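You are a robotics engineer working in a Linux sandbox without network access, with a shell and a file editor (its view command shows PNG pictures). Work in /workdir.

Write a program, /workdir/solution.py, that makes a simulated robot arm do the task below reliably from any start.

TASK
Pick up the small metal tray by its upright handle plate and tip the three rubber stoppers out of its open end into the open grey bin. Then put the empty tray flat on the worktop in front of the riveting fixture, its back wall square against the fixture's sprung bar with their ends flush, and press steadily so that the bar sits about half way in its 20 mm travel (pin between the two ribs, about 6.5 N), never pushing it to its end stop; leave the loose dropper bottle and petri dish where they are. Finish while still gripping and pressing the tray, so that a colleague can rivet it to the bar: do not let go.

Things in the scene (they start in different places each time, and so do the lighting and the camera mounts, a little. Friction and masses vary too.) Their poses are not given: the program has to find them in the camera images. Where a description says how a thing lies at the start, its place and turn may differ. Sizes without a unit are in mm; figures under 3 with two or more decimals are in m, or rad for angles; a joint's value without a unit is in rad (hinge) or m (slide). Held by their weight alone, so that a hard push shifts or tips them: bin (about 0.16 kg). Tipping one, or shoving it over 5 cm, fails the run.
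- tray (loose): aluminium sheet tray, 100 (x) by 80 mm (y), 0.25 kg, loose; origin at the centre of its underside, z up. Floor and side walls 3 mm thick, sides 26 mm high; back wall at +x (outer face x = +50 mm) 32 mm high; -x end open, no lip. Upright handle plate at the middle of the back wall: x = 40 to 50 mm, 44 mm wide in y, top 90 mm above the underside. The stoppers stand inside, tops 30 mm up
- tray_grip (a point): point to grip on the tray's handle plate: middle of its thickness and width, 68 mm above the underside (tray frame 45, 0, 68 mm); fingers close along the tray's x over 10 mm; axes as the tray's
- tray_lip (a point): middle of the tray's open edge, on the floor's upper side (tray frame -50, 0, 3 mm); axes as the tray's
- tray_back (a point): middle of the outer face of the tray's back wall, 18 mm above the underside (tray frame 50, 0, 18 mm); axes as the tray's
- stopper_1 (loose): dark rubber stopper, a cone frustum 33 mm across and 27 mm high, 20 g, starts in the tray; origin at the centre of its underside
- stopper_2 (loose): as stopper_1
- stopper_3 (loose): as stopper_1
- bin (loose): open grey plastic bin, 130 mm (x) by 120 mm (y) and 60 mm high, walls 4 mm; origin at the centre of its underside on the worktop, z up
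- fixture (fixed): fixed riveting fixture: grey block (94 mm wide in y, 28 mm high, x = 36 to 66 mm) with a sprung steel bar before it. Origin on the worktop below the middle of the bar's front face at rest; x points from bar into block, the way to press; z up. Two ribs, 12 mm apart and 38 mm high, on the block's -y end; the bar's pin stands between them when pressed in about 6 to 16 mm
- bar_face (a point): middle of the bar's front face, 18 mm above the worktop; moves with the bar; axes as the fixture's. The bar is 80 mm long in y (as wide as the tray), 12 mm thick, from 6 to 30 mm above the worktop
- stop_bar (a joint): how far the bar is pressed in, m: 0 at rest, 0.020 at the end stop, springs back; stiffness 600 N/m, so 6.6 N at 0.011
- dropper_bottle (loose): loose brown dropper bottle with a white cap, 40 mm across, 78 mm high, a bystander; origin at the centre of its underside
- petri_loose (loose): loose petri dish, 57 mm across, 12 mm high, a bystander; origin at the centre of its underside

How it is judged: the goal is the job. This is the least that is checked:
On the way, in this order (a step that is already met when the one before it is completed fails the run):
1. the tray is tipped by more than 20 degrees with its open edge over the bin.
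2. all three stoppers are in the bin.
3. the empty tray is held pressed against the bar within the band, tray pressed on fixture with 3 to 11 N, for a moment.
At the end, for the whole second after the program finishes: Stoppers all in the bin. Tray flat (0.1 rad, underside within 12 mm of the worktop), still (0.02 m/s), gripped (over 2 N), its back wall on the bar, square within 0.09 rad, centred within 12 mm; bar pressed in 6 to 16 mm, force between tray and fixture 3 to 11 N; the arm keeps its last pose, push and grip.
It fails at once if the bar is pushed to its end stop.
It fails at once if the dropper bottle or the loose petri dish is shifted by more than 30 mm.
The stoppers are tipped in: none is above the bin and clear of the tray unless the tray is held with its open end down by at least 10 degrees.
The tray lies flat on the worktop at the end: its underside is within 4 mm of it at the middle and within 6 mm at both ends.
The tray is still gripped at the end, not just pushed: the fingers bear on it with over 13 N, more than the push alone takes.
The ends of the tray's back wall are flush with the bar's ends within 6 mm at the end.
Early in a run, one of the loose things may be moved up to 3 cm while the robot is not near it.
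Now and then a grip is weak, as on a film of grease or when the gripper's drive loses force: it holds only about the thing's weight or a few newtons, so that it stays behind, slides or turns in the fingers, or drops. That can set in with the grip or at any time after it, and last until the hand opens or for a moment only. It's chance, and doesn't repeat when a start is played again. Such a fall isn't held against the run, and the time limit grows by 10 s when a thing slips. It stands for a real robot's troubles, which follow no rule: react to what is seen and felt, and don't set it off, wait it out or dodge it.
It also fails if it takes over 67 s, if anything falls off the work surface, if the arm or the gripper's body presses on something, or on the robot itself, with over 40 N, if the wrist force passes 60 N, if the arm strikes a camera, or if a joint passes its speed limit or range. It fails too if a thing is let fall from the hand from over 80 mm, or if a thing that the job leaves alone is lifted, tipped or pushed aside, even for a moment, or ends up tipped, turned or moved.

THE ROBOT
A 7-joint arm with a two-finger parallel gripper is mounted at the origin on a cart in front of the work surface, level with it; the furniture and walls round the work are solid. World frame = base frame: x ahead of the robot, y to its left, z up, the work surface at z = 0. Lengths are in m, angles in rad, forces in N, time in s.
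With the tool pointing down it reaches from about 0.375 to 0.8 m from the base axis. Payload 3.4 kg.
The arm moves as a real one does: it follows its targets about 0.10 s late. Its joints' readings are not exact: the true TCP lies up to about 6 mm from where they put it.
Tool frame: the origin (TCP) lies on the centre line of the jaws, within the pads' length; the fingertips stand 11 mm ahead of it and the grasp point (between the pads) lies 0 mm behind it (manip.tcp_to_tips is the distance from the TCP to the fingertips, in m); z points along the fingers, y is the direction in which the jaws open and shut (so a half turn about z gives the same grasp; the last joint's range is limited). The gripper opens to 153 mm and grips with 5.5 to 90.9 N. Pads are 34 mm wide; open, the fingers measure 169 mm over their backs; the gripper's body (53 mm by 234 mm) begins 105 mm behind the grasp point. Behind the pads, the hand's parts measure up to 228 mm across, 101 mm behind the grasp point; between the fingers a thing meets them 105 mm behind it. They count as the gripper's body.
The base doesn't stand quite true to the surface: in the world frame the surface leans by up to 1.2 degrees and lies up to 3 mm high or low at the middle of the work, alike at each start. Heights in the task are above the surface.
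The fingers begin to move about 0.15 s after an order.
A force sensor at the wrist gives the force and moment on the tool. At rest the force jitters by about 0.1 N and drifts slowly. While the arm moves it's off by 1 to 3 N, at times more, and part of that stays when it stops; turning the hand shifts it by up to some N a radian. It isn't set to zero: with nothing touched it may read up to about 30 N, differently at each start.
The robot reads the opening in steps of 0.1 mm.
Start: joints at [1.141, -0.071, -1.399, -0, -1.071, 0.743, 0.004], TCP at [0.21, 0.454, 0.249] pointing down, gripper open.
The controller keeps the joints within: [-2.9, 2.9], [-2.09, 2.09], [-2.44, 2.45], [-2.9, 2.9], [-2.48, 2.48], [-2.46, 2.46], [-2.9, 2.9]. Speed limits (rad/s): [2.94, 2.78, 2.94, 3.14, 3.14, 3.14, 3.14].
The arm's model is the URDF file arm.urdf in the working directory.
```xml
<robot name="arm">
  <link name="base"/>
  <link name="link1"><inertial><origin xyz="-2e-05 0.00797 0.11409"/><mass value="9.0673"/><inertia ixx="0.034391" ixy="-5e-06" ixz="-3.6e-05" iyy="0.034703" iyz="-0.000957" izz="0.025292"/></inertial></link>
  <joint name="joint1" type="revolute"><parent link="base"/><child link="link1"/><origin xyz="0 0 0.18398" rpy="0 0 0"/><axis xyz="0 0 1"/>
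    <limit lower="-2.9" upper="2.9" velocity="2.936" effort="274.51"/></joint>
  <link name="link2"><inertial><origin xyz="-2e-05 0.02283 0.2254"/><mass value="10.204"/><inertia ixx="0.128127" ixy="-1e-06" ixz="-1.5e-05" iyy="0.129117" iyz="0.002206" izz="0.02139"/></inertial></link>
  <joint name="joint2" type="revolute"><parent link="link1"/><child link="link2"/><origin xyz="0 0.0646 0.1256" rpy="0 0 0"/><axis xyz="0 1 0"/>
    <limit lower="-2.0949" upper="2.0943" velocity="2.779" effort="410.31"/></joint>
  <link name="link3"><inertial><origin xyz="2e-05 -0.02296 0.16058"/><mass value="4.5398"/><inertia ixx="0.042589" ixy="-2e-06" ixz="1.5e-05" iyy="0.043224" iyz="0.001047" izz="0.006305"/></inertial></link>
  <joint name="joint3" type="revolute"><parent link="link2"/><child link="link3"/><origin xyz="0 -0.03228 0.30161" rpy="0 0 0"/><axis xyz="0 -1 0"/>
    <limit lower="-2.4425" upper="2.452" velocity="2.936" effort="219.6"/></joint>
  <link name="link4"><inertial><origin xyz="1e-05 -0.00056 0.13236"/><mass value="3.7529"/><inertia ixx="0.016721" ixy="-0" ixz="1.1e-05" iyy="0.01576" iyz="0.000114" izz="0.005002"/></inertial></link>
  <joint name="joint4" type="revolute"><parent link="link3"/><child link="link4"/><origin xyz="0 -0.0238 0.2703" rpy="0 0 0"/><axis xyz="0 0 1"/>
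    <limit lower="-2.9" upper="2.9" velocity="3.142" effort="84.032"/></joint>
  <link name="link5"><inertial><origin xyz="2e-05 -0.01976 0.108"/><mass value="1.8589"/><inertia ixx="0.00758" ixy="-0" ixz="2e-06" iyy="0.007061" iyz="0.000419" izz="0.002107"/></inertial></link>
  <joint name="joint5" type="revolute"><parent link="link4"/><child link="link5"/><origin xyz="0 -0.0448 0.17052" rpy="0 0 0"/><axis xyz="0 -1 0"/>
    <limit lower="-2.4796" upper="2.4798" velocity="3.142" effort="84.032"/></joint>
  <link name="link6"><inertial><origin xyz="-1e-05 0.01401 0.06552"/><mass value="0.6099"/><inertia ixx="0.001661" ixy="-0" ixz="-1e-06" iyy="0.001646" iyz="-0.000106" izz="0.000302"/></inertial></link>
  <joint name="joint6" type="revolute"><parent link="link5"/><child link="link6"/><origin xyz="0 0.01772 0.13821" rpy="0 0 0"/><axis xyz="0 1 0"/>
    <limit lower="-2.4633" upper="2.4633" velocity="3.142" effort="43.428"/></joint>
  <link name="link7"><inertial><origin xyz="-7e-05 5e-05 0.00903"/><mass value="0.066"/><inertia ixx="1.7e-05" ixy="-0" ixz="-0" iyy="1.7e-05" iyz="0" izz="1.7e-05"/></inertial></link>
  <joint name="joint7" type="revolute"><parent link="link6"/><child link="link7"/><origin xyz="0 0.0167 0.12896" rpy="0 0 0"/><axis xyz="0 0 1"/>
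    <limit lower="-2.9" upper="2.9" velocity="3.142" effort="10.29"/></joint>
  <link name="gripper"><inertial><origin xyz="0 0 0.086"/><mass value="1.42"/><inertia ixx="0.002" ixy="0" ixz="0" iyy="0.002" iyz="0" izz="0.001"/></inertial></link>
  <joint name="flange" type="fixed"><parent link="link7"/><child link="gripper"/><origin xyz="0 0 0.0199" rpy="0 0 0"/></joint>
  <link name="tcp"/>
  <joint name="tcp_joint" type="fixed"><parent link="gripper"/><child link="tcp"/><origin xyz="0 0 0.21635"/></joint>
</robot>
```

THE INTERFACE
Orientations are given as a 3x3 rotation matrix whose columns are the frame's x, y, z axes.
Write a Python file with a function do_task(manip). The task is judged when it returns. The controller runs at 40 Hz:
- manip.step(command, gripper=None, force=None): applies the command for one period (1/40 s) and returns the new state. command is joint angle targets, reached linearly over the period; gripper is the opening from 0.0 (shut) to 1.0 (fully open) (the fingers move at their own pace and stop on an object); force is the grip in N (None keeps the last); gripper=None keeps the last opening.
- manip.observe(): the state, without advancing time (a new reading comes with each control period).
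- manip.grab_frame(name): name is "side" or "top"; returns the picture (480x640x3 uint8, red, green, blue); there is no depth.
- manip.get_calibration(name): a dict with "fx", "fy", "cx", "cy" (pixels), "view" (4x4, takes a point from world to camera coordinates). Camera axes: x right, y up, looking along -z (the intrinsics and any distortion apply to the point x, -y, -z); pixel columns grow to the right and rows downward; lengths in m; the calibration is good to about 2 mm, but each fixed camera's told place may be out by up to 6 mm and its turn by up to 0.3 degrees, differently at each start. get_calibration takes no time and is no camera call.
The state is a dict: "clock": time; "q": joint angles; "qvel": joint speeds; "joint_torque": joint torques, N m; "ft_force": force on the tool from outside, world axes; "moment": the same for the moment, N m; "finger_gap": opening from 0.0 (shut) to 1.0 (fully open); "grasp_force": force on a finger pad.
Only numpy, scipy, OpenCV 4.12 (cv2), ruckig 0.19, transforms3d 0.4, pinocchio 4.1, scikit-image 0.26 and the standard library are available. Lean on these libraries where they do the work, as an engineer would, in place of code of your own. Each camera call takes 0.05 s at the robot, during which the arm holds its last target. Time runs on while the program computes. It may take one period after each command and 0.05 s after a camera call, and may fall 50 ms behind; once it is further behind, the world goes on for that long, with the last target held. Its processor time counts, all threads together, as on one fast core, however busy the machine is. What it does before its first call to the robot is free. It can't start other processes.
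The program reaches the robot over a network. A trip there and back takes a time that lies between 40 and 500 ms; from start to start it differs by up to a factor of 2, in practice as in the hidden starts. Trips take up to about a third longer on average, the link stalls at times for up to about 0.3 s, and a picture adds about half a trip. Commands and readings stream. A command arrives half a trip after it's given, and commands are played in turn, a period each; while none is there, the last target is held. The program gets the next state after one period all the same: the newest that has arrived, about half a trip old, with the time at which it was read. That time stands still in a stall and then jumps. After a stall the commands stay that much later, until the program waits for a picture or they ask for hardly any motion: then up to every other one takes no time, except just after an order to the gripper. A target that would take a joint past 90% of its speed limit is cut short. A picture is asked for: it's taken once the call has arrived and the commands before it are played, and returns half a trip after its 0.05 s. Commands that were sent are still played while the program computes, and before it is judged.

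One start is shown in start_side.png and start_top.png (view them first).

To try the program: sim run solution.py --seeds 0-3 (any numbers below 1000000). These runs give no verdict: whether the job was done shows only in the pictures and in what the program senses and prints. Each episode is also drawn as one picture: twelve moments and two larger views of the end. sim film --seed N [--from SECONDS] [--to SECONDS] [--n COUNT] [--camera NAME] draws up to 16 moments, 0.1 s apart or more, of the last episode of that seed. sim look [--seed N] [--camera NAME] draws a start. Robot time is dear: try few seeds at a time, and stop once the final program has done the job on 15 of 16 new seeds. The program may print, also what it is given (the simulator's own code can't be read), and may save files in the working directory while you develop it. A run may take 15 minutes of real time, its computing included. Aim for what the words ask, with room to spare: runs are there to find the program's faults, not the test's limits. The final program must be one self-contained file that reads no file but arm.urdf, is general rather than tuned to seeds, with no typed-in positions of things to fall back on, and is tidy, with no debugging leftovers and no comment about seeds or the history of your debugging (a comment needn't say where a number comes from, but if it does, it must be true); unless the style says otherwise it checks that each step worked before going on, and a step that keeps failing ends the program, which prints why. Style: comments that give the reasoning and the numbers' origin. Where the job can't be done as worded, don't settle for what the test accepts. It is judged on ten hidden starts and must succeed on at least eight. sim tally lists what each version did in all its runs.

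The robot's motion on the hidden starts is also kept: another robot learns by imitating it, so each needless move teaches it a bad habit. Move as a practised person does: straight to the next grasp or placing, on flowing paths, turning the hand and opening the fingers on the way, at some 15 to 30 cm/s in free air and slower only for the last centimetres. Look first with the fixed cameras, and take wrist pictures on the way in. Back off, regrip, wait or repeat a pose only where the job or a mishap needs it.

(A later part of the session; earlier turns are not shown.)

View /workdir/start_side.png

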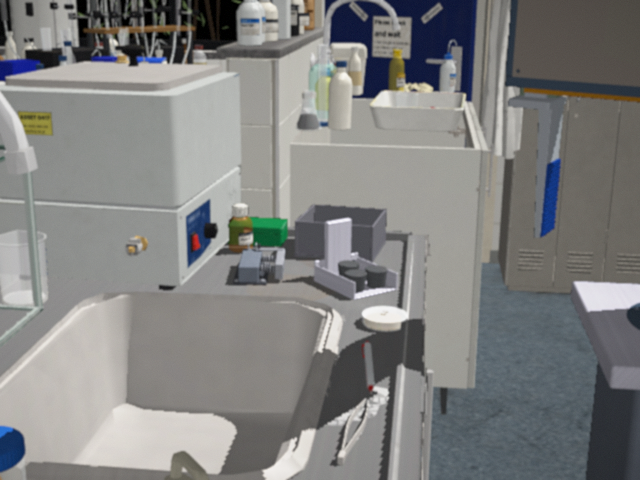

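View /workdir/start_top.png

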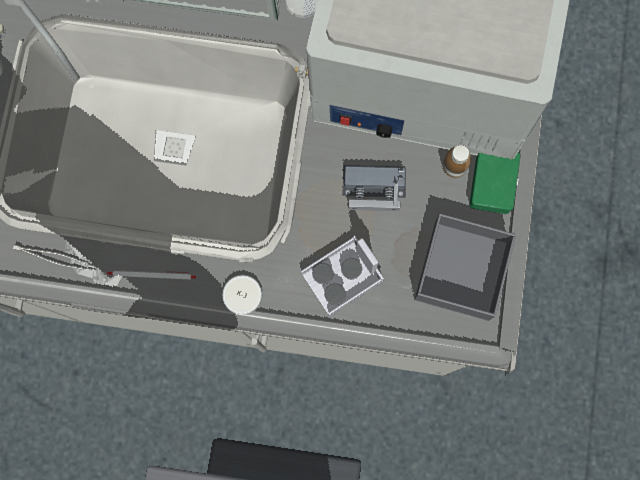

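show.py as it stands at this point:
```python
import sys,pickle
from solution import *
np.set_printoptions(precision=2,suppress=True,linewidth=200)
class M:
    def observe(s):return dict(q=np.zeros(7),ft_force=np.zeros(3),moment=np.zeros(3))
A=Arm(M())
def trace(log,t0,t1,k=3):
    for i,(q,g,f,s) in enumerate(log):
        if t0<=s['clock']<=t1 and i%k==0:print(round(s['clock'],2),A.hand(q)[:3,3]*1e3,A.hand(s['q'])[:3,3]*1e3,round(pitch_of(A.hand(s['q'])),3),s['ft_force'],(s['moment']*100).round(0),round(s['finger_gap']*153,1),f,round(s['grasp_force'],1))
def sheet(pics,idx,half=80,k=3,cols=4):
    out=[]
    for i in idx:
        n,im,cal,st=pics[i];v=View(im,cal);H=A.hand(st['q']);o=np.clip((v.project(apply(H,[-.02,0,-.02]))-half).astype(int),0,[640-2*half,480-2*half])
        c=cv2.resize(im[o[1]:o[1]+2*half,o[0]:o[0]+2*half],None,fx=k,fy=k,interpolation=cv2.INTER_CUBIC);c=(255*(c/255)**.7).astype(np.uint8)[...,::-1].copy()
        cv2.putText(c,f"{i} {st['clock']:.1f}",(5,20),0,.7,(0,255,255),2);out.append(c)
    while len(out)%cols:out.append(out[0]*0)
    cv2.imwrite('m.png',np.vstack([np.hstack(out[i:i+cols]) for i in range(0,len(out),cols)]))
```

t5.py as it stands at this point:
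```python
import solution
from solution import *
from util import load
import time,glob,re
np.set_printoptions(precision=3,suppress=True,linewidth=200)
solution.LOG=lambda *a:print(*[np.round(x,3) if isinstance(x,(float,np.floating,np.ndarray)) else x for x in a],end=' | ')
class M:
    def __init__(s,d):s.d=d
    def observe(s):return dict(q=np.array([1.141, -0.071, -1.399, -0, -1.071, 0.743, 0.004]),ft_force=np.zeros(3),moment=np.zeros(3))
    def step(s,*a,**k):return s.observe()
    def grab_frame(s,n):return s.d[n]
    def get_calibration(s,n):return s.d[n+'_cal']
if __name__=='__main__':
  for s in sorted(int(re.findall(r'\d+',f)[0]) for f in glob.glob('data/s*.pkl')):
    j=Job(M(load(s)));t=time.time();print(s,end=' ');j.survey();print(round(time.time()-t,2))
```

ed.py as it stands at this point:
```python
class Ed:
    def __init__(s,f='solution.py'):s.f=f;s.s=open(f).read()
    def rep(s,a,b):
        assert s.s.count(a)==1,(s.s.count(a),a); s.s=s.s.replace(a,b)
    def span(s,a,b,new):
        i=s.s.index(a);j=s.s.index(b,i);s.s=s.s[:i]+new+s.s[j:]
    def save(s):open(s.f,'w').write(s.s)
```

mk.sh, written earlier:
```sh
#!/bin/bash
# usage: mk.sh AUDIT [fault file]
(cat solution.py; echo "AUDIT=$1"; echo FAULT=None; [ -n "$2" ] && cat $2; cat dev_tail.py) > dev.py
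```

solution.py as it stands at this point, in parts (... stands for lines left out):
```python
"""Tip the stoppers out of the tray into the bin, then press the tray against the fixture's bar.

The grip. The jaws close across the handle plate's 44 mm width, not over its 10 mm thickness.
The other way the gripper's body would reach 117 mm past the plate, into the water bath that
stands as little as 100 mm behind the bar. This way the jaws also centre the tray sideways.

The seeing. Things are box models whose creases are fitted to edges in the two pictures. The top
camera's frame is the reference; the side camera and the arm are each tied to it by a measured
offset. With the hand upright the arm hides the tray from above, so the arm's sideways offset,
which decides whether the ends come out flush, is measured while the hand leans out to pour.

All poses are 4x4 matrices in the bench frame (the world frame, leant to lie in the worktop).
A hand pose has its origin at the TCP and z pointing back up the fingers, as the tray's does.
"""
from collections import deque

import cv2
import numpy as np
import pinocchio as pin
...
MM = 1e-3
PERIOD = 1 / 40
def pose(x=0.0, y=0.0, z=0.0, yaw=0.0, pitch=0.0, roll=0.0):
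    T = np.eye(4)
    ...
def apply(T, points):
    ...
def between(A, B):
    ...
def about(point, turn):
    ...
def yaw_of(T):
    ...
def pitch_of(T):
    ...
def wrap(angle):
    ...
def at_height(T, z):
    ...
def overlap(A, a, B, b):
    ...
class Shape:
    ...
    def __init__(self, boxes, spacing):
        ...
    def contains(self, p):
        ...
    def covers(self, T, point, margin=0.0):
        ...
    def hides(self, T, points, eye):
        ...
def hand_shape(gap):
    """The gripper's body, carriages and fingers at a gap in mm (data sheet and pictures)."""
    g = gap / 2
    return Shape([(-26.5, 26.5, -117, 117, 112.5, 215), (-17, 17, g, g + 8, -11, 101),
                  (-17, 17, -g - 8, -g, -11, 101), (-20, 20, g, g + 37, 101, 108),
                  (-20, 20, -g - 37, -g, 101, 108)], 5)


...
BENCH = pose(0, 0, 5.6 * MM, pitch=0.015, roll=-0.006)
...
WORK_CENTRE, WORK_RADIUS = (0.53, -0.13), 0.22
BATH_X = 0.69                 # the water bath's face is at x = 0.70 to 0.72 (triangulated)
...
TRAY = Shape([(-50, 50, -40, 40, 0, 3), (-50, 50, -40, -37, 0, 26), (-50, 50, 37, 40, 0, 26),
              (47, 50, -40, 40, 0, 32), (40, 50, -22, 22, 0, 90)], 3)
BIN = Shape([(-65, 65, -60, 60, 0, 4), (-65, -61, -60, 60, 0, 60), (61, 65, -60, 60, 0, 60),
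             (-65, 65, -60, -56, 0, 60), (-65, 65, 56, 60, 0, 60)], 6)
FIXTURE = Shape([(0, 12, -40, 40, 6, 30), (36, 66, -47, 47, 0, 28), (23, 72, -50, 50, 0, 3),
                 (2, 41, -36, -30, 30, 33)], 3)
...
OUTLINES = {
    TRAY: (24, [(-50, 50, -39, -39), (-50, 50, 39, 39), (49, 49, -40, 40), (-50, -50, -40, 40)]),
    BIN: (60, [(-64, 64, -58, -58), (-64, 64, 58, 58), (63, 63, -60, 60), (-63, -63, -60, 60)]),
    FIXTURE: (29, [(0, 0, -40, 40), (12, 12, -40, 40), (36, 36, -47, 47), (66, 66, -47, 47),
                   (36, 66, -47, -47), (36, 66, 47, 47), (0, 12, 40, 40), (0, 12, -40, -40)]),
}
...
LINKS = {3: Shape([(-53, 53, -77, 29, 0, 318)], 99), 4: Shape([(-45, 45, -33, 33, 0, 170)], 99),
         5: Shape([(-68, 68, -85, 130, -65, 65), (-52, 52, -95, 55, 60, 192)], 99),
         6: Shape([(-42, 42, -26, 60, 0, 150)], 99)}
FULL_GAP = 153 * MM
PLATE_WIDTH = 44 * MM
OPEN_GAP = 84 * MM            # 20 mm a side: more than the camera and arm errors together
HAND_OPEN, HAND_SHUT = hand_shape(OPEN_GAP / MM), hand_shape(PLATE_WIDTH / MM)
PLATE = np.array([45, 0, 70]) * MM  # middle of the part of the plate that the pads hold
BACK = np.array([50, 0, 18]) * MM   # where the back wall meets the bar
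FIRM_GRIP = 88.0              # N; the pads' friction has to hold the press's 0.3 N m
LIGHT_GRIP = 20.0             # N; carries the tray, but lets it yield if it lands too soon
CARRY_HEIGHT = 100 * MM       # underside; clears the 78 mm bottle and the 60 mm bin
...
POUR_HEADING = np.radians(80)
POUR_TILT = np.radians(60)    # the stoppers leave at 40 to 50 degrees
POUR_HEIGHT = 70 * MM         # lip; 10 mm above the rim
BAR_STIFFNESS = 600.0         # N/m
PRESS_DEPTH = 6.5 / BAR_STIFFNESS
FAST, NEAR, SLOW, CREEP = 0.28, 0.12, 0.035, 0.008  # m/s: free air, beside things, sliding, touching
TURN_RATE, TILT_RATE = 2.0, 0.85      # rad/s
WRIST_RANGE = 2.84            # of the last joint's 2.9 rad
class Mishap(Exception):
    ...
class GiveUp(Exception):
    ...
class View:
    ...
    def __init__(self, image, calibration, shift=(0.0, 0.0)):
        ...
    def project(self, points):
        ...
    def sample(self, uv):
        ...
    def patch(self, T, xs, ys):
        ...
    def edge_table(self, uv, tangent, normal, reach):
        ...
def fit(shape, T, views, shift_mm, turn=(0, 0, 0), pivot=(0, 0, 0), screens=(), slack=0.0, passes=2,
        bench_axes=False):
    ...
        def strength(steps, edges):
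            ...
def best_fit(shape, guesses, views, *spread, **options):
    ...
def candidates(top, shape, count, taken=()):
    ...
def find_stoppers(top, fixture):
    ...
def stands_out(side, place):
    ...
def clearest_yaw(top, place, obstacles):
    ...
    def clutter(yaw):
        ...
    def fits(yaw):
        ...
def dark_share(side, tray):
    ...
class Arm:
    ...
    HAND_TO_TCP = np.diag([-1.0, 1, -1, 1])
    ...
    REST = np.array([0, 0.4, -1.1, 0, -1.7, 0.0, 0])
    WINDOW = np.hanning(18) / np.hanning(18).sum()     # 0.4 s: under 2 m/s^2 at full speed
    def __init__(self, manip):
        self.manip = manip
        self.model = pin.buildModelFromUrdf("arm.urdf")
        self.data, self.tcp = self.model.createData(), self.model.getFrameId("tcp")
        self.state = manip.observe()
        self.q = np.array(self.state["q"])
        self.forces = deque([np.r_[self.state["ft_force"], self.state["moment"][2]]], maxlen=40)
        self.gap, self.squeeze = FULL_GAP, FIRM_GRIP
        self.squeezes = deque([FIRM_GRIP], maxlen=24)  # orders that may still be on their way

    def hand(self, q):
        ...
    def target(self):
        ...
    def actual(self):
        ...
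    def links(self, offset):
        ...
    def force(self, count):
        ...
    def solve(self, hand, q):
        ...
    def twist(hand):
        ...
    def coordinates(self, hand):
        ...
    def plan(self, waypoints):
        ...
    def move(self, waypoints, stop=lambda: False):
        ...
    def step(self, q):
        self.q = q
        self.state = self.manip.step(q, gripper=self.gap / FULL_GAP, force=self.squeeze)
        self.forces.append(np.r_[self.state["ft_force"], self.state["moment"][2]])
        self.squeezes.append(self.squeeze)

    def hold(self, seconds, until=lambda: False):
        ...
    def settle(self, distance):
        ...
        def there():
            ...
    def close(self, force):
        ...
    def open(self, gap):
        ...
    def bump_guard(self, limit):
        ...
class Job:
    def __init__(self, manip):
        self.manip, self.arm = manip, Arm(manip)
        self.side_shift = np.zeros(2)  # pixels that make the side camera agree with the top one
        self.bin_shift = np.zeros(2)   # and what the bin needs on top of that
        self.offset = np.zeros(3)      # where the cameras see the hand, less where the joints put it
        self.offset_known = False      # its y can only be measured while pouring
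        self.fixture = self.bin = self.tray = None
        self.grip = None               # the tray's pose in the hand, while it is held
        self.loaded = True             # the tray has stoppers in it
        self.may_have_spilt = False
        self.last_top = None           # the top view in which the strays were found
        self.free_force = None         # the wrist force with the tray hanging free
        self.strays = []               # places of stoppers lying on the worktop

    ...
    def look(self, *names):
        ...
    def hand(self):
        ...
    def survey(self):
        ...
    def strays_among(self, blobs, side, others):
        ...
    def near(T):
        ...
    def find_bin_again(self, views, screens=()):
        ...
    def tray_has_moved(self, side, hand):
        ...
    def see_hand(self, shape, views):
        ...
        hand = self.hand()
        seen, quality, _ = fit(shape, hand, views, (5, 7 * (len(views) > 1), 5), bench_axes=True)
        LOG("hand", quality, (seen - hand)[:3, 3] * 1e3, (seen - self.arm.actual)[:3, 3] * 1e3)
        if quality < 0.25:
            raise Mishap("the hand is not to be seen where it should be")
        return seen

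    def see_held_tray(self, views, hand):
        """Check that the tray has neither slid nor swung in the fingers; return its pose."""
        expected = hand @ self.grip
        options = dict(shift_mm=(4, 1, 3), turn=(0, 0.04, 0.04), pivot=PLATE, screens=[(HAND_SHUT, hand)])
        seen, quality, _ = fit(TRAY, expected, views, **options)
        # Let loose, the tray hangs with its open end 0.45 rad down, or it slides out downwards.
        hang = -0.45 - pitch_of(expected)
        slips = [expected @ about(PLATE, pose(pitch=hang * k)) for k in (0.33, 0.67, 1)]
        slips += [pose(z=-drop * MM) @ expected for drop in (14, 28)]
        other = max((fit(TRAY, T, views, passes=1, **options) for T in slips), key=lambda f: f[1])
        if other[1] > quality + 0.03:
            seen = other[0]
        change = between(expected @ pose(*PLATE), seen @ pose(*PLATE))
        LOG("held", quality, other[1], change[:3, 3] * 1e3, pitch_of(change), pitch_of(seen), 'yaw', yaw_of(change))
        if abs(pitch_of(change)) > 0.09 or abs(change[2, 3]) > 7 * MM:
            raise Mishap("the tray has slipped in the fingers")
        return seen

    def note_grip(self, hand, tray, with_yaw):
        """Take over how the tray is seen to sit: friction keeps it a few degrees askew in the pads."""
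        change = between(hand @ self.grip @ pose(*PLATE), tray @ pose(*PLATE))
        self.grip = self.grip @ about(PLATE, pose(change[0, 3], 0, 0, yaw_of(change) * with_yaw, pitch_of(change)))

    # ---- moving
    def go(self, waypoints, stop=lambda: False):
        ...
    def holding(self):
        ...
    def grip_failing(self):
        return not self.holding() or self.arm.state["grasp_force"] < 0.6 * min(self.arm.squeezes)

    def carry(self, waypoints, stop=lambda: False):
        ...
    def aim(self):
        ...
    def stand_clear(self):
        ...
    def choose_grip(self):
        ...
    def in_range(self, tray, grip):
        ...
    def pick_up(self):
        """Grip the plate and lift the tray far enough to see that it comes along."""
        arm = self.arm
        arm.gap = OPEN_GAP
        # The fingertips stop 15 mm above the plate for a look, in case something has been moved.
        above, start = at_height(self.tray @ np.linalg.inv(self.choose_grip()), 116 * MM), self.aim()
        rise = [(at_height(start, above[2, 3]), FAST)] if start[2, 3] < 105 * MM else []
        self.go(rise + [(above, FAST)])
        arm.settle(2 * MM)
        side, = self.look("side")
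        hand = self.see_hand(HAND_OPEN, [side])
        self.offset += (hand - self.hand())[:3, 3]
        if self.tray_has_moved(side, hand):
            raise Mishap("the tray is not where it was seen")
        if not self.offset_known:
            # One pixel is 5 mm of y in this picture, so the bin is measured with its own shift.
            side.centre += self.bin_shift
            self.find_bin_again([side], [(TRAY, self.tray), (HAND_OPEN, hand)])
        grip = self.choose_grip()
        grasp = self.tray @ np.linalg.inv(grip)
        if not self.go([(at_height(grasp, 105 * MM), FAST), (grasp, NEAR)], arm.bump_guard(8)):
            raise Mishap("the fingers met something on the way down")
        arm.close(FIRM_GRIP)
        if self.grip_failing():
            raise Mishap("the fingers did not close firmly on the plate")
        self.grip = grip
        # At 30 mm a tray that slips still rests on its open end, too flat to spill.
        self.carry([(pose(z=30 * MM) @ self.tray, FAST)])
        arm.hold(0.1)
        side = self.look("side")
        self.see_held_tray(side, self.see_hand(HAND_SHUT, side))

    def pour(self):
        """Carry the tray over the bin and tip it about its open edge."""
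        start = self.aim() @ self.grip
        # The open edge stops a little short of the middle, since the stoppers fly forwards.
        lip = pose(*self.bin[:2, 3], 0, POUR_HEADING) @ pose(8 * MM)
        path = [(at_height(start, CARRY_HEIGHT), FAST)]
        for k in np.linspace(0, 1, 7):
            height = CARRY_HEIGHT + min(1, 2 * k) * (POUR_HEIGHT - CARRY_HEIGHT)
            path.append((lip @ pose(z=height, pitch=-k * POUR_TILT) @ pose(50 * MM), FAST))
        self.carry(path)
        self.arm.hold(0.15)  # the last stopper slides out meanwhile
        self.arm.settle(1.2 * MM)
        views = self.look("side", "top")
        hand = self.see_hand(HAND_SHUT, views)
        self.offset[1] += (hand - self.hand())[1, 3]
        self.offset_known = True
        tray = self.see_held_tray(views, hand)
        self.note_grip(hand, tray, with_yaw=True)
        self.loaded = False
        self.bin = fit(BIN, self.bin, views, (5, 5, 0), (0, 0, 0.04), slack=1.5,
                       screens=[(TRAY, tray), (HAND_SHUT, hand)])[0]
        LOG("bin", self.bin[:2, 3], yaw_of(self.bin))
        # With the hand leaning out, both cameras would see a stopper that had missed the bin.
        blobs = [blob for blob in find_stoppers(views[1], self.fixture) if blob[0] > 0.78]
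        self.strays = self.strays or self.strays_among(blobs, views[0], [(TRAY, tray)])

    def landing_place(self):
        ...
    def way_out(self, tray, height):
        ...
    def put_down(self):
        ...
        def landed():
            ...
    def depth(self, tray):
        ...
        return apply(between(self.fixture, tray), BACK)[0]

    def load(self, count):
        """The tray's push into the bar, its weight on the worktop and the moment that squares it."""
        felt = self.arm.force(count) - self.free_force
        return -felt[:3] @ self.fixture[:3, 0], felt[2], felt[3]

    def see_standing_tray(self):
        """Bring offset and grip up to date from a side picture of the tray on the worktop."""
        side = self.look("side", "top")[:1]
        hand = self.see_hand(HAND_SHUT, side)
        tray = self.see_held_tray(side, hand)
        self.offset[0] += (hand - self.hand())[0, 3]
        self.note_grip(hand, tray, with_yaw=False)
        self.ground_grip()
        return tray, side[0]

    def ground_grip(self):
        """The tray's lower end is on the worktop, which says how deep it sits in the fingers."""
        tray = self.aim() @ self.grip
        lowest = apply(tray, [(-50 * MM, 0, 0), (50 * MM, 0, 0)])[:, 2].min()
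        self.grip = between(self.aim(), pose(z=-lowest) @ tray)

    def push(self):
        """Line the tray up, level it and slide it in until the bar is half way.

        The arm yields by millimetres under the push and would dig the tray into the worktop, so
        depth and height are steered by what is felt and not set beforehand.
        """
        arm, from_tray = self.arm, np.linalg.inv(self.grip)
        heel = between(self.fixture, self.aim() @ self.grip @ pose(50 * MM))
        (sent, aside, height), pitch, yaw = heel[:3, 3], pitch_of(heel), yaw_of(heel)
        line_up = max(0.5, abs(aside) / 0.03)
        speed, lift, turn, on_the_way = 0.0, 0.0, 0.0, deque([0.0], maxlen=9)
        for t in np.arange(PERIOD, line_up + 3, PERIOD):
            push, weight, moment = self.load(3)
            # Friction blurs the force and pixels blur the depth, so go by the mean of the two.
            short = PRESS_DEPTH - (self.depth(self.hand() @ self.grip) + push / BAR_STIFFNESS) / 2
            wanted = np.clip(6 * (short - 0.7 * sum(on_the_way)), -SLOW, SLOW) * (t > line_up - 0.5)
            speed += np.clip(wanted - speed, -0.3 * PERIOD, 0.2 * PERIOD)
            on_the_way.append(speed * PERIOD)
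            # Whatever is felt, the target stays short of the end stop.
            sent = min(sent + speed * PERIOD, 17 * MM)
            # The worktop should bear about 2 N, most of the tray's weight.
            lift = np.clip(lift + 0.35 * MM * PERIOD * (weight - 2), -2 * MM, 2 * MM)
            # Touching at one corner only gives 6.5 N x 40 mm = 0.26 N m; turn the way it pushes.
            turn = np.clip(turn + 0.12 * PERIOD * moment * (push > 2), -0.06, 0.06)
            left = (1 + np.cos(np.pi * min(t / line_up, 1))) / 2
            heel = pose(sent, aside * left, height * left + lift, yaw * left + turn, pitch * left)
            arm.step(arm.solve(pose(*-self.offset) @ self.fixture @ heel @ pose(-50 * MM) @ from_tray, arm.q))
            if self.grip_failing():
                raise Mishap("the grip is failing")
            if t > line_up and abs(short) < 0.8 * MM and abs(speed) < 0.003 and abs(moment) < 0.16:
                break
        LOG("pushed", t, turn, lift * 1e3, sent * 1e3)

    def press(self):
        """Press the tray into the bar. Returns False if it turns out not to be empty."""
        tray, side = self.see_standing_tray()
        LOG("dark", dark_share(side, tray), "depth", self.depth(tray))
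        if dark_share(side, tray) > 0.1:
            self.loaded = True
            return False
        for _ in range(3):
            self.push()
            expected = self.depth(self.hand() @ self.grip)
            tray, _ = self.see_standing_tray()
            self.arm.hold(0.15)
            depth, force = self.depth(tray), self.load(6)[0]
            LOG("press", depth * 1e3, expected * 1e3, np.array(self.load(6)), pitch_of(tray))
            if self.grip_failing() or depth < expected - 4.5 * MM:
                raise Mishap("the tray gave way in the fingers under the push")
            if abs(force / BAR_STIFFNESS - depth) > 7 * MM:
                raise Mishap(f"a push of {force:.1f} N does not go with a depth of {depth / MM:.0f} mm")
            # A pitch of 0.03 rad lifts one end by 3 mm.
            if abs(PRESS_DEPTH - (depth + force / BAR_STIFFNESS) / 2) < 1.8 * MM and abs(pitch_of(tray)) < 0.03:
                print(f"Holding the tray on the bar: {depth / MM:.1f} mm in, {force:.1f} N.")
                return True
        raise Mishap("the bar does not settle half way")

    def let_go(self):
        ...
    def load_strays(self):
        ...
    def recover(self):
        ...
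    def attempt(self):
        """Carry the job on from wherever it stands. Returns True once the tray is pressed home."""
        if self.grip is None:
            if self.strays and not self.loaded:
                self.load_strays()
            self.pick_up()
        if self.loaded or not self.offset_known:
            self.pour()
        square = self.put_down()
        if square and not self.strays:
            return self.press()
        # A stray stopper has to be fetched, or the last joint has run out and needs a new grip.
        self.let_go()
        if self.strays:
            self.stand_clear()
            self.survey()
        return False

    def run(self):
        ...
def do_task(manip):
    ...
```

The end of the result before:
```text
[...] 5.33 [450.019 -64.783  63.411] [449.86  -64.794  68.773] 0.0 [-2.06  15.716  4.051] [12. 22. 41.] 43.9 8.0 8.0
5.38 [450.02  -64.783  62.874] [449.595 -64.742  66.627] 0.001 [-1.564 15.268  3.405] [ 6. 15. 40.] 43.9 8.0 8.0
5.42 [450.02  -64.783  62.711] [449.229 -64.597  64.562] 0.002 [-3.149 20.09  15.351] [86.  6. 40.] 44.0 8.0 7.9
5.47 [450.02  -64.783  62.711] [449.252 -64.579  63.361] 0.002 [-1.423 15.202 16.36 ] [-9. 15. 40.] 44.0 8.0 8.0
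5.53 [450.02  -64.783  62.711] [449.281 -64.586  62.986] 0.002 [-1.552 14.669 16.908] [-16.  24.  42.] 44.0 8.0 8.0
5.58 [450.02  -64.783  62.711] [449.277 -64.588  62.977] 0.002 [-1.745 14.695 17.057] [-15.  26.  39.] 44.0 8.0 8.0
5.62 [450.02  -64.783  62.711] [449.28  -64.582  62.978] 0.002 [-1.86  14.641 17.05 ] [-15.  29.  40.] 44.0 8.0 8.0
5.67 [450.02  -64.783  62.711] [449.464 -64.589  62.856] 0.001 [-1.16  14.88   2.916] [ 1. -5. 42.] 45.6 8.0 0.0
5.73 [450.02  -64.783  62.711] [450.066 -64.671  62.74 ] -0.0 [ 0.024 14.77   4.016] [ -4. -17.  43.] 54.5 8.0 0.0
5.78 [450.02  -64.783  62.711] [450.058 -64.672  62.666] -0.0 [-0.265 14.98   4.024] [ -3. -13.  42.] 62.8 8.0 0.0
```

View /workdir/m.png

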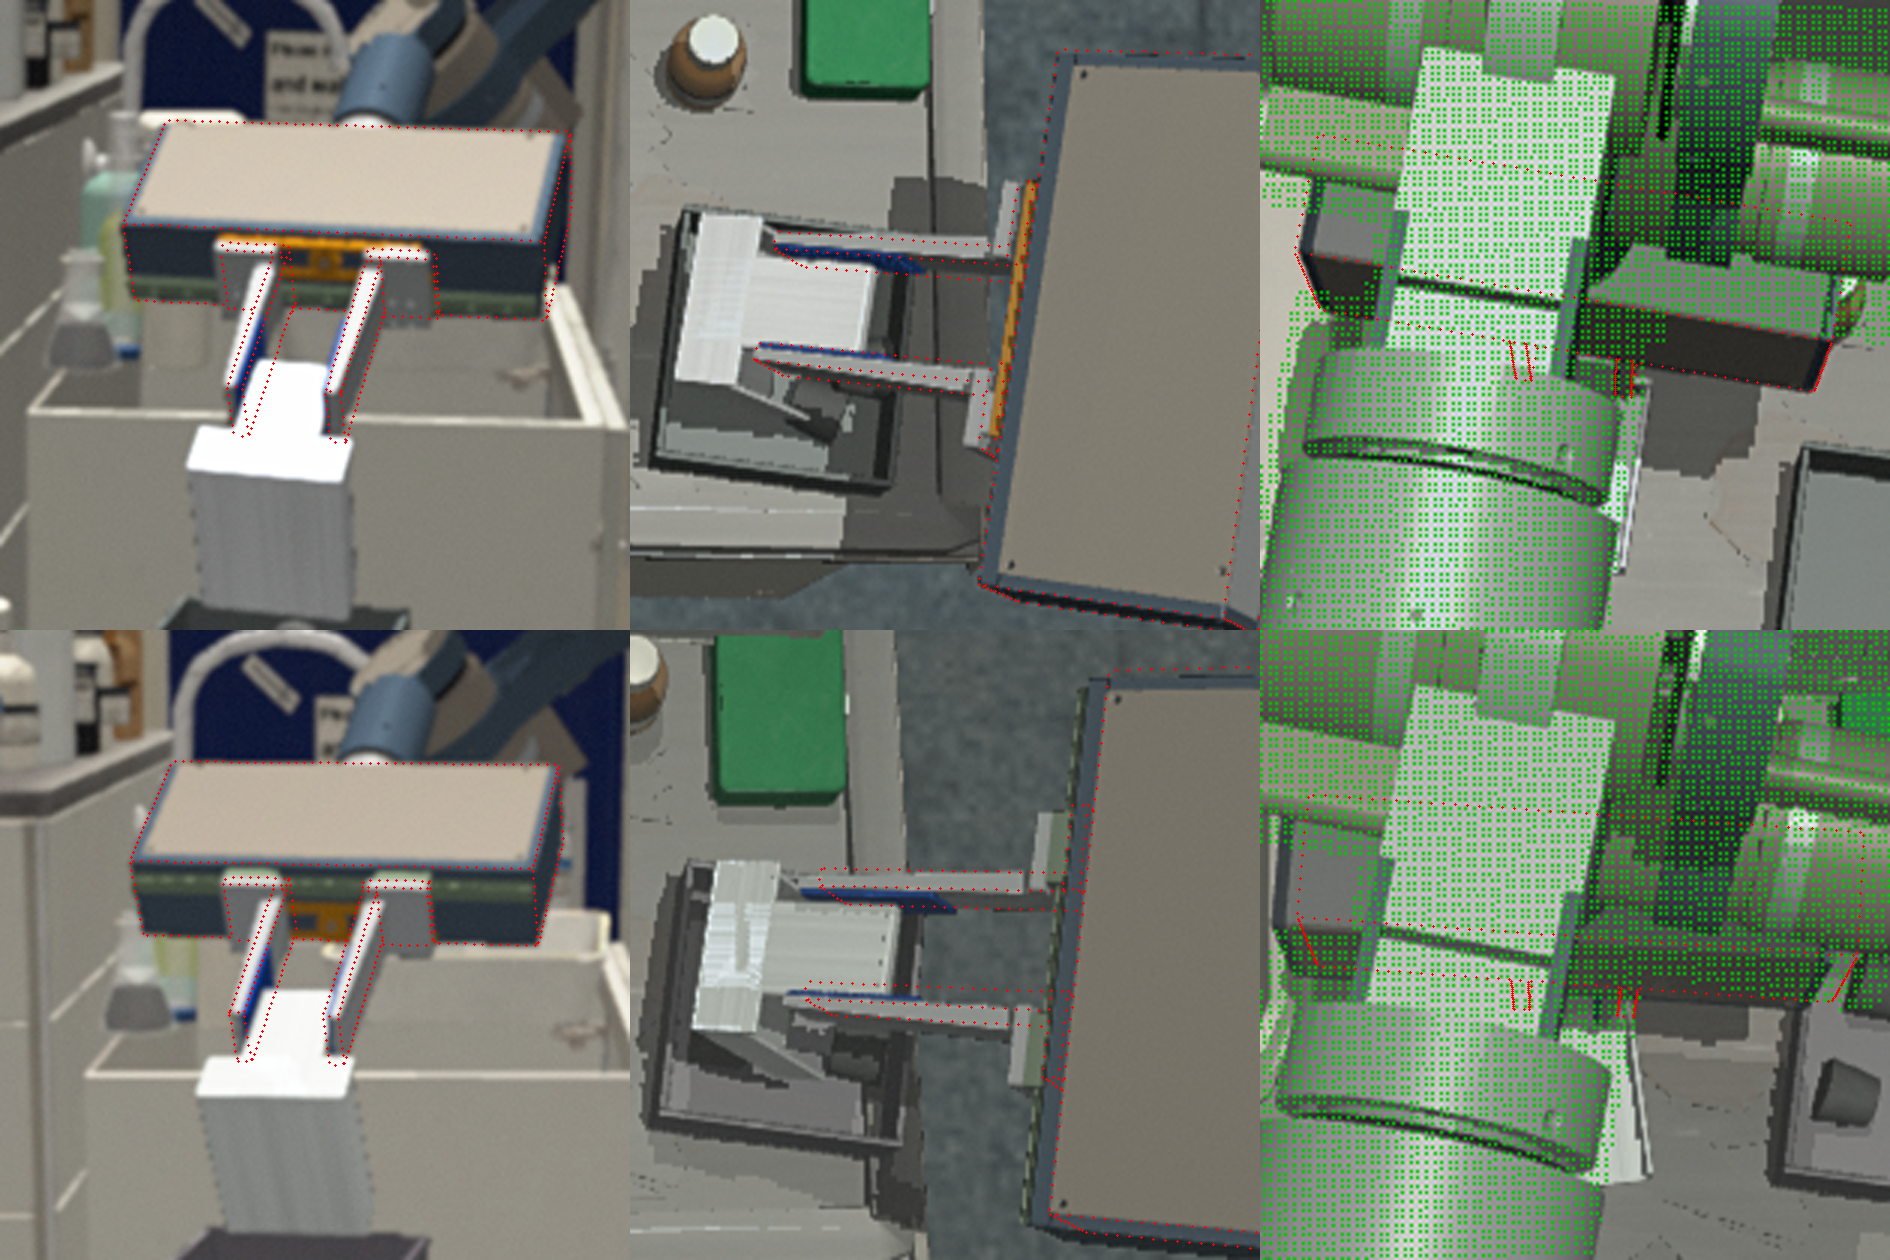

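```bash
cd /workdir; cat > t12.py <<'E'
from show import *
import solution,glob
from t5 import M as MM_
solution.LOG=lambda *a:None
np.set_printoptions(precision=1)
S=[]
for f in sorted(glob.glob('runs/*.pkl')):
    log,pics,L=pickle.load(open(f,'rb'))
    j=Job(MM_({'top':pics[0][1],'top_cal':pics[0][2],'side':pics[1][1],'side_cal':pics[1][2]}));j.survey()
    i=next(i for i,p in enumerate(pics) if abs(pitch_of(A.hand(p[3]['q'])))>.8)
    V=[View(pics[k][1],pics[k][2],j.side_shift*(pics[k][0]=='side')) for k in(i,i+1)];S.append((V,A.hand(pics[i+1][3]['q']),[np.round(a[1:4],1) for a in L if str(a[0]).startswith('AUD')]))
def hand(p,g=22):
    hy,z0,z1,iy,i0,i1,cx=p
    return Shape([(-26.3,26.3,-hy,hy,z0,z1),(-26.6,26.6,-iy,iy,i0,i1),(-17,17,g,g+8,-11,101),(-17,17,-g-8,-g,-11,101),(-cx,cx,g,g+37,101,108),(-cx,cx,-g-37,-g,101,108)],5)
def sc(p,pr=0):
    sh=hand(p);t=0
    for V,H,a in S:
        T,q,_=best_fit(sh,[pose(0,y*MM)@H for y in((-6,0,6) if pr else (0,))],V,(5,5,5),bench_axes=True,slack=1.5);t+=q
        if pr:print((T-H)[:3,3]*1e3,round(q,3),a)
    return t
p=np.array([117,112.5,215,111,118,209,20.]);b=sc(p)
for st in(2,1,.5):
    for i in range(7):
        for sg in(1,-1):
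            while True:
                p2=p.copy();p2[i]+=sg*st;v=sc(p2)
                if v>b+.01:p,b=p2,v
                else:break
print(p,b);sc(p,1)
E
OMP_NUM_THREADS=1 python t12.py
```

```text
[117.  110.5 213.  111.  118.  213.   19.5] 4.295406341552734
[-3.2 -1.9 -1.3] 0.55 [array([10.1,  1. ,  0.6])]
[-8.2  0.8  0.7] 0.546 [array([11.6, -2.3,  0.1])]
[ 0.5 -1.8 -0.8] 0.529 []
[-7.9  0.3 -0.4] 0.542 []
[ 0.7 -1.4 -0.8] 0.527 [array([12.1,  2.9,  2.4])]
[6.6 0.3 1. ] 0.547 [array([7.9, 2.5, 2.9])]
[-0.6  2.9  2.8] 0.528 [array([10.1,  1.1, -0.1])]
[ 4.3 -1.2 -2.1] 0.549 []
```

```bash
cd /workdir; python - <<'E'
from ed import *
e=Ed()
e.span('''    return Shape([(-26.5''',"\n\n# ----",'''    return Shape([(-26.3, 26.3, -117, 117, 112, 214), (-26.6, 26.6, -111, 111, 118, 210),
                  (-17, 17, g, g + 8, -11, 101), (-17, 17, -g - 8, -g, -11, 101),
                  (-20, 20, g, g + 37, 101, 108), (-20, 20, -g - 37, -g, 101, 108)], 4)
''')
e.rep("body, carriages and fingers at","body, its side panels, fingers and carriages at")
e.save()
E
cat > t13.py <<'E'
from show import *
import solution,glob,t1,sys,time
from t5 import M as MM_
solution.LOG=lambda *a:None
np.set_printoptions(precision=1)
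out=[]
for f in sorted(glob.glob('runs/*.pkl'))[-int(sys.argv[1]):]:
    log,pics,L=pickle.load(open(f,'rb'));print(f,[np.round(a[1:4],1) for a in L if str(a[0]).startswith('AUD')])
    j=Job(MM_({'top':pics[0][1],'top_cal':pics[0][2],'side':pics[1][1],'side_cal':pics[1][2]}));j.survey()
    for i in range(2,len(pics)-1):
        if pics[i][0]=='side' and pics[i+1][0]=='top' and pics[i+1][3]['clock']-pics[i][3]['clock']<.3:
            st=pics[i+1][3];H=A.hand(st['q']);A.state=st;S,T=[View(pics[k][1],pics[k][2],j.side_shift*(pics[k][0]=='side')) for k in(i,i+1)]
            sh=HAND_SHUT if st['finger_gap']<.4 else HAND_OPEN
            h0,q0,_=fit(sh,H,[S],(5,0,5),bench_axes=True);scr=A.links((h0-H)[:3,3]);t=time.time()
            R=[fit(sh,pose(0,y*MM)@h0,[T],(2,4,0),bench_axes=True,screens=scr) for y in(-8,0,8)]
            h=max(R,key=lambda f:f[1])[0];msg=''
            if H[2,3]<.09:
                g=np.linalg.inv(pose(.045,0,H[2,3],0 if H[0,0]>0 else np.pi));R2=[fit(TRAY,h@g@about(PLATE,pose(yaw=a)),[T],(2,2,0),(0,0,.03),pivot=PLATE,screens=scr+[(sh,h)]) for a in(-.06,0,.06)];tr,qt,_=max(R2,key=lambda f:f[1])
                r=between(j.fixture,tr@pose(.05));msg=f'tray lat {r[1,3]*1e3:.1f} yaw {np.degrees(yaw_of(r)):.1f} q {qt:.2f} | hand lat {between(j.fixture,h)[1,3]*1e3:.1f}'
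            print(i,round(pitch_of(H),1),(h0-H)[:3,3]*1e3,[(round((r[0]-H)[1,3]*1e3,1),round(r[1],2)) for r in R],(h-H)[0,3].round(4),msg,round(time.time()-t,2))
E
OMP_NUM_THREADS=1 python t13.py 2
```

```text
runs/r1799222125989987682.pkl [array([10.1,  1.1, -0.1])]
4 -1.0 [-0.2  0.   1.9] [(np.float64(2.3), 0.39), (np.float64(2.6), 0.39), (np.float64(2.6), 0.39)] -0.003  0.06
6 -0.0 [-1.5  0.  -0. ] [(np.float64(-3.1), 0.58), (np.float64(3.0), 0.63), (np.float64(3.3), 0.65)] -0.0018 tray lat 0.8 yaw -0.6 q 0.78 | hand lat -0.7 0.05
8 -0.0 [-2.1 -0.   0.1] [(np.float64(-2.8), 0.56), (np.float64(2.4), 0.64), (np.float64(3.2), 0.64)] -0.002 tray lat 0.9 yaw -0.1 q 0.77 | hand lat -1.7 0.06
10 -0.0 [-1.1  0.  -0.1] [(np.float64(-2.5), 0.57), (np.float64(3.0), 0.66), (np.float64(3.3), 0.67)] -0.0015 tray lat 0.6 yaw -0.5 q 0.68 | hand lat -0.7 0.06
runs/r1799222151606835784.pkl []
7 1.0 [ 4.5 -0.  -2.1] [(np.float64(-0.8), 0.44), (np.float64(-0.4), 0.43), (np.float64(-0.3), 0.43)] 0.0015  0.05
13 -0.0 [ 2.1  0.  -1.5] [(np.float64(-4.0), 0.58), (np.float64(2.1), 0.58), (np.float64(2.4), 0.61)] 0.0015 tray lat 15.8 yaw 11.2 q 0.69 | hand lat 10.9 0.05
15 -0.1 [ 1.9  0.  -2. ] [(np.float64(2.3), 0.58), (np.float64(2.2), 0.58), (np.float64(2.7), 0.57)] 0.0026 tray lat 8.1 yaw 3.4 q 0.63 | hand lat 10.9 0.05
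```

```bash
cd /workdir; python - <<'E'
from ed import *
e=Ed()
e.span("The seeing. Things","All poses are",'''The seeing. Things are box models whose creases are fitted to edges in the two pictures. The top
camera's frame is the reference; the side camera and the arm are each tied to it by a measured
offset, so that the errors of the cameras' mounts and of the joint readings drop out.

''')
e.rep("        self.offset_known = False      # its y can only be measured while pouring\n","")
e.rep("        if not self.offset_known:\n","        if self.loaded:\n")
e.rep('''        self.offset[1] += (hand - self.hand())[1, 3]
        self.offset_known = True
''','')
e.rep("if self.loaded or not self.offset_known:","if self.loaded:")
e.rep("self.note_grip(hand, tray, with_yaw=True)","self.note_grip(hand, tray)")
e.rep("def note_grip(self, hand, tray, with_yaw)","def note_grip(self, hand, tray)");e.rep(" * with_yaw","")
e.rep("def see_held_tray(self, views, hand):","def see_held_tray(self, views, hand, screens=()):")
e.rep("options = dict(shift_mm=(4, 1, 3), turn=(0, 0.04, 0.04), pivot=PLATE, screens=[(HAND_SHUT, hand)])","options = dict(shift_mm=(4, 1.5, 3), turn=(0, 0.04, 0.04), pivot=PLATE,\n                       screens=[(HAND_SHUT, hand), *screens])")
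e.rep("fit(TRAY, T, views, passes=1, **options) for T in slips","fit(TRAY, T, views, passes=1, **options) for T in slips")
e.span("    def see_standing_tray","    def ground_grip",'''    def see_standing_tray(self):
        """Bring offset and grip up to date from pictures of the held tray on the worktop."""
        side, top = views = self.look("side", "top")
        hand = self.see_hand(HAND_SHUT, [side])
        links = self.arm.links((hand - self.arm.actual)[:3, 3])

        def from_above(y):
            """Past the forearm show the ends of the gripper's body and, mostly, one tray wall."""
            seen, quality, _ = fit(HAND_SHUT, pose(y=y) @ hand, [top], (1.5, 2.5, 0),
                                   screens=links, passes=1, bench_axes=True)
            wall = fit(TRAY, seen @ self.grip, [top], (2, 1.5, 0), (0, 0, 0.02), PLATE,
                       screens=[(HAND_SHUT, seen), *links], passes=1)[1]
            y = (seen - hand)[1, 3]
            return quality + 0.4 * wall - 0.015 * (y / (5 * MM)) ** 2, y

        # The side panel's edge, 6 mm inside the body's, gives false fits, so try several starts.
        tries = [from_above(y * MM) for y in (-10, -5, 0, 5, 10)]
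        hand = pose(y=max(tries)[1]) @ hand
        tray = self.see_held_tray(views, hand, links)
        # The wall is the better witness of y, as long as it roughly agrees with the hand.
        wall = np.clip((apply(tray, PLATE) - apply(hand @ self.grip, PLATE))[1], -2.5 * MM, 2.5 * MM)
        LOG("sideways", [(round(q, 2), round(y * 1e3, 1)) for q, y in tries], wall * 1e3)
        self.offset[:2] += (hand - self.hand())[:2, 3] + [0, wall]
        self.note_grip(hand, tray)
        self.ground_grip()
        return self.hand() @ self.grip, side

''')
e.rep('''        if dark_share(side, tray) > 0.1:''','''        if dark_share(side, tray) > 0.1:''')
e.rep('''            # A pitch of 0.03 rad lifts one end by 3 mm.
            if abs(PRESS_DEPTH - (depth + force / BAR_STIFFNESS) / 2) < 1.8 * MM and abs(pitch_of(tray)) < 0.03:
                print(f"Holding the tray on the bar: {depth / MM:.1f} mm in, {force:.1f} N.")
''','''            half_way = abs(PRESS_DEPTH - (depth + force / BAR_STIFFNESS) / 2) < 2 * MM
            aside = apply(between(self.fixture, tray), BACK)[1]
            # 0.03 rad lifts one end of the tray by 3 mm, or opens a 2.4 mm wedge to the bar.
            square = abs(moment) < 0.2 or abs(yaw_of(between(self.fixture, tray))) < 0.03
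            if half_way and square and abs(aside) < 2.5 * MM and abs(pitch_of(tray)) < 0.03:
                print(f"Holding the tray on the bar: {depth / MM:.1f} mm in, {force:.1f} N, "
                      f"{aside / MM:.1f} mm from flush.")
''')
e.rep("depth, force = self.depth(tray), self.load(6)[0]","depth, (force, _, moment) = self.depth(tray), self.load(6)")
e.rep("turn + 0.12 * PERIOD * moment * (push > 2), -0.06, 0.06)","turn + 0.15 * PERIOD * moment * (push > 2), -0.08, 0.08)")
e.rep('''        self.squeezes = deque([FIRM_GRIP], maxlen=24)  # orders that may still be on their way
''','''        self.squeezes = deque([FIRM_GRIP], maxlen=28)  # orders that may still be on their way
        self.pad_forces = deque([0.0], maxlen=5)       # a dip shorter than this does no harm
''')
e.rep('''        self.squeezes.append(self.squeeze)
''','''        self.squeezes.append(self.squeeze)
        self.pad_forces.append(self.state["grasp_force"])
''')
e.rep('''self.arm.state["grasp_force"] < 0.6 * min''','''max(self.arm.pad_forces) < 0.7 * min''')
e.save()
E
./mk.sh 1; sim run dev.py --seeds 13,25
```

```text
seed 13: ran (27.25 s, 1.17 s of it while the program computed)
  peaks (forces smoothed over 0.04 s; joint_speed as a share of its limit): {'wrist_N': 15.25, 'joint_speed': 0.68}
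  printed:
     0.22 survey 0.583 [ 0.495 -0.078] 2.84 [ 0.51  -0.271] [ 0.56  -0.131] -0.094
     0.22 stoppers 3 0 [] [0.94, 0.94, 0.94, 0.64]
     3.31 hand 0.461 [ 2.255 -0.    -2.091] [ 2.255 -0.    -2.091]
     3.31 moved? 0.52 0.515 [0.551 1.442]
     3.31 bin 0.599 [ 0.504 -0.302] -0.128
     5.41 hand 0.467 [ 0.784 -0.     1.659] [ 3.039 -0.    -0.433]
     5.41 held 0.558 0.499 [-2.709 -0.115 -1.912] 0.004 0.008 yaw -0.019
     8.54 hand 0.458 [ 0.201  7.493 -0.063] [ 2.456  7.493 -2.154]
     8.54 held 0.58 0.51 [-6.469 -1.349  4.839] 0.001 -1.043 yaw -0.031
     8.54 bin [ 0.504 -0.295] -0.147
    12.31 touch 0.664 1.738
    15.35 hand 0.652 [ 0.173 -0.     0.018] [ 2.428 -0.    -2.073]
    15.35 moved? 0.56 0.576 [2.822 5.128]
    17.36 hand 0.603 [1.103 0.    0.894] [ 3.532 -0.    -1.18 ]
    17.36 held 0.504 0.461 [ 4.306  0.222 -1.874] 0.019 0.015 yaw -0.007
    18.73 touch 0.267 1.553
    18.98 hand 0.519 [-0.253  0.     0.105] [ 2.175  0.    -1.969]
    18.98 held 0.442 0.404 [ 3.532  0.203 -1.682] 0.015 0.015 yaw -0.008
    18.98 sideways [(np.float64(0.6), np.float64(-4.8)), (np.float64(0.75), np.float64(-3.6)), (np.float64(0.86), np.float64(2.3)), (np.float64(0.84), np.float64(2.2)), (np.float64(0.35), np.float64(13.0))] -0.128
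    18.98 dark 0.0 depth -0.007
    20.52 pushed 1.45 -0.001 0.738 12.8
    20.76 hand 0.482 [-0.116 -0.     0.21 ] [ 2.059  2.184 -1.863]
    20.76 held 0.474 0.386 [-0.404  0.148 -1.813] 0.007 0.011 yaw -0.004
    20.76 sideways [(np.float64(0.75), np.float64(-6.4)), (np.float64(0.88), np.float64(0.7)), (np.float64(0.83), np.float64(0.1)), (np.float64(0.81), np.float64(-0.6)), (np.float64(0.58), np.float64(15.5))] 0.189
    21.00 press 9.889 10.441 [ 5.977  2.248 -0.053] 0.011
    Holding the tray on the bar: 9.9 mm in, 6.0 N, 0.7 mm from flush.
    21.00 finished True
    22.05 hand 0.493 [-0.132 -0.     0.456] [ 1.927  3.093 -1.617]
    22.05 held 0.483 0.421 [ 0.549  1.113 -1.447] 0.011 0.021 yaw -0.004
    22.05 sideways [(np.float64(0.71), np.float64(-7.1)), (np.float64(0.81), np.float64(-1.4)), (np.float64(0.78), np.float64(-0.9)), (np.float64(0.75), np.float64(-0.7)), (np.float64(0.63), np.float64(14.0))] 1.055
    22.05 after [ 5.942  2.249 -0.053] 9.79 0.021
    25.86 AUDIT depth,lateral,yaw 9.521 0.871 -0.369 0.643 in bin 3
    runs/r1799222322683362648.pkl
seed 25: ran (37.36 s, 1.82 s of it while the program computed)
  peaks (forces smoothed over 0.04 s; joint_speed as a share of its limit): {'wrist_N': 17.83, 'joint_speed': 0.64}
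  printed:
     0.23 survey 0.56 [ 0.45  -0.058] -1.789 [ 0.465 -0.214] [ 0.558 -0.121] -0.058
     0.23 stray? 0.693 [ 0.404 -0.021] False -0.038
     0.23 stoppers 3 0 [] [0.85, 0.81, 0.79, 0.69, 0.64]
     3.40 hand 0.451 [-7.179  0.    -0.287] [-7.179  0.    -0.287]
     3.40 moved? 0.508 0.518 [ 0.058 -0.131]
     3.40 bin 0.505 [ 0.466 -0.218] -3.046
     5.47 hand 0.485 [0.314 0.    1.448] [-6.865  0.     1.16 ]
     5.47 held 0.496 0.429 [-0.919 -0.547  0.361] 0.002 0.003 yaw -0.014
     9.45 hand 0.426 [ 1.763 -1.919  0.285] [-5.416e+00 -1.919e+00 -3.000e-03]
     9.45 held 0.57 0.469 [0.797 1.443 0.368] -0.003 -1.047 yaw -0.016
     9.45 bin [ 0.48  -0.227] -3.054
    13.32 touch 0.446 1.699
    13.57 hand 0.585 [-0.794  0.     0.097] [-7.973  0.    -0.191]
    13.57 held 0.557 0.518 [-0.918  0.554 -2.512] 0.013 0.012 yaw 0.008
    13.57 sideways [(np.float64(0.88), np.float64(-7.2)), (np.float64(0.92), np.float64(-6.6)), (np.float64(0.6), np.float64(-1.0)), (np.float64(0.56), np.float64(0.2)), (np.float64(0.36), np.float64(11.0))] 0.606
    13.57 dark 0.0 depth -0.012
    15.13 pushed 1.475 0.006 0.51 12.507
    15.37 hand 0.552 [ 0.123  0.    -0.489] [-7.85  -6.035 -0.777]
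    15.37 held 0.0 0.0 [ 0.119  1.015 -4.35 ] 0.0 0.004 yaw -0.005
    15.37 sideways [(np.float64(0.73), np.float64(-10.0)), (np.float64(0.58), np.float64(-1.2)), (np.float64(0.63), np.float64(5.7)), (np.float64(0.66), np.float64(5.2)), (np.float64(0.66), np.float64(4.8))] 1.009
    15.59 press 11.221 10.212 [ 6.175  2.489 -0.022] 0.004
    16.12 pushed 0.525 0.002 0.085 13.259
    16.35 hand 0.532 [ 1.462  0.    -2.199] [ -6.387 -14.991  -2.486]
    16.35 held 0.0 0.0 [-0.  0.  0.] -0.0 0.004 yaw -0.0
    16.35 sideways [(np.float64(0.27), np.float64(-10.3)), (np.float64(0.32), np.float64(-3.2)), (np.float64(0.36), np.float64(3.2)), (np.float64(0.45), np.float64(8.6)), (np.float64(0.43), np.float64(14.5))] 0.0
    16.56 press 12.794 11.827 [ 5.897  3.195 -0.111] 0.004
    17.08 pushed 0.525 -0.003 0.291 13.772
    17.32 hand 0.544 [-0.852  0.    -0.439] [-7.239 -6.434 -0.726]
    17.32 held 0.0 0.0 [0. 0. 0.] -0.0 0.004 yaw -0.0
    17.32 sideways [(np.float64(0.37), np.float64(-10.6)), (np.float64(0.6), np.float64(-0.8)), (np.float64(0.58), np.float64(6.1)), (np.float64(0.62), np.float64(5.6)), (np.float64(0.57), np.float64(5.8))] 0.0
    17.52 press 11.109 12.423 [5.931 0.499 0.108] 0.004
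    Trying again: the bar does not settle half way.
    20.61 bin 0.674 [ 0.481 -0.228] -3.056
    20.61 survey 0.592 [ 0.501 -0.111] -0.053 [ 0.481 -0.228] [ 0.558 -0.121] -0.058
    20.61 stoppers 0 1 [] [0.76, 0.68, 0.67]
    22.52 hand 0.517 [-0.299  0.     0.21 ] [-7.538 -0.839 -0.077]
    22.52 moved? 0.529 0.552 [ 0.516 -1.738]
    Trying again: the grip is failing.
    27.05 bin 0.681 [ 0.481 -0.228] -3.066
    27.05 survey 0.601 [ 0.498 -0.109] -0.048 [ 0.481 -0.228] [ 0.558 -0.121] -0.058
    27.05 stoppers 0 0 [] [0.75, 0.69, 0.65]
    28.95 hand 0.534 [-0.108 -0.    -0.214] [-7.646 -0.839 -0.291]
    28.95 moved? 0.559 0.568 [ 0.313 -2.026]
    30.84 hand 0.567 [ 0.973 -0.     1.762] [-6.673 -0.839  1.471]
    30.84 held 0.605 0.551 [ 1.219  0.665 -0.466] 0.009 0.005 yaw 0.008
    31.92 touch 3.262 1.796
    32.23 hand 0.557 [-0.051 -0.    -0.006] [-7.698 -0.839 -0.297]
    32.23 held 0.0 0.473 [-0.177  0.702  0.171] 0.001 -0.0 yaw 0.002
    32.23 sideways [(np.float64(0.81), np.float64(-6.5)), (np.float64(0.82), np.float64(-5.5)), (np.float64(0.89), np.float64(-0.4)), (np.float64(0.87), np.float64(0.3)), (np.float64(0.39), np.float64(11.6))] 0.711
    32.23 dark 0.0 depth -0.01
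    34.00 pushed 1.7 0.001 -0.535 15.965
    34.23 hand 0.537 [-0.491 -0.     0.054] [-8.189 -0.515 -0.237]
    34.23 held 0.0 0.262 [4.152 0.457 2.822] 0.004 0.004 yaw 0.055
    34.23 sideways [(np.float64(0.68), np.float64(-7.1)), (np.float64(0.59), np.float64(0.7)), (np.float64(0.59), np.float64(-0.2)), (np.float64(0.92), np.float64(-0.8)), (np.float64(0.5), np.float64(5.6))] 0.218
    34.46 press 19.447 15.619 [2.752 1.232 0.009] 0.004
    Trying again: a push of 2.8 N does not go with a depth of 19 mm.
    Stopping dev time limit
    36.01 finished False
    runs/r1799222360993091189.pkl
seed 13 drawn, picture: /workdir/pics/film_36_13.png
seed 25 drawn, picture: /workdir/pics/film_36_25.png
2 run
```

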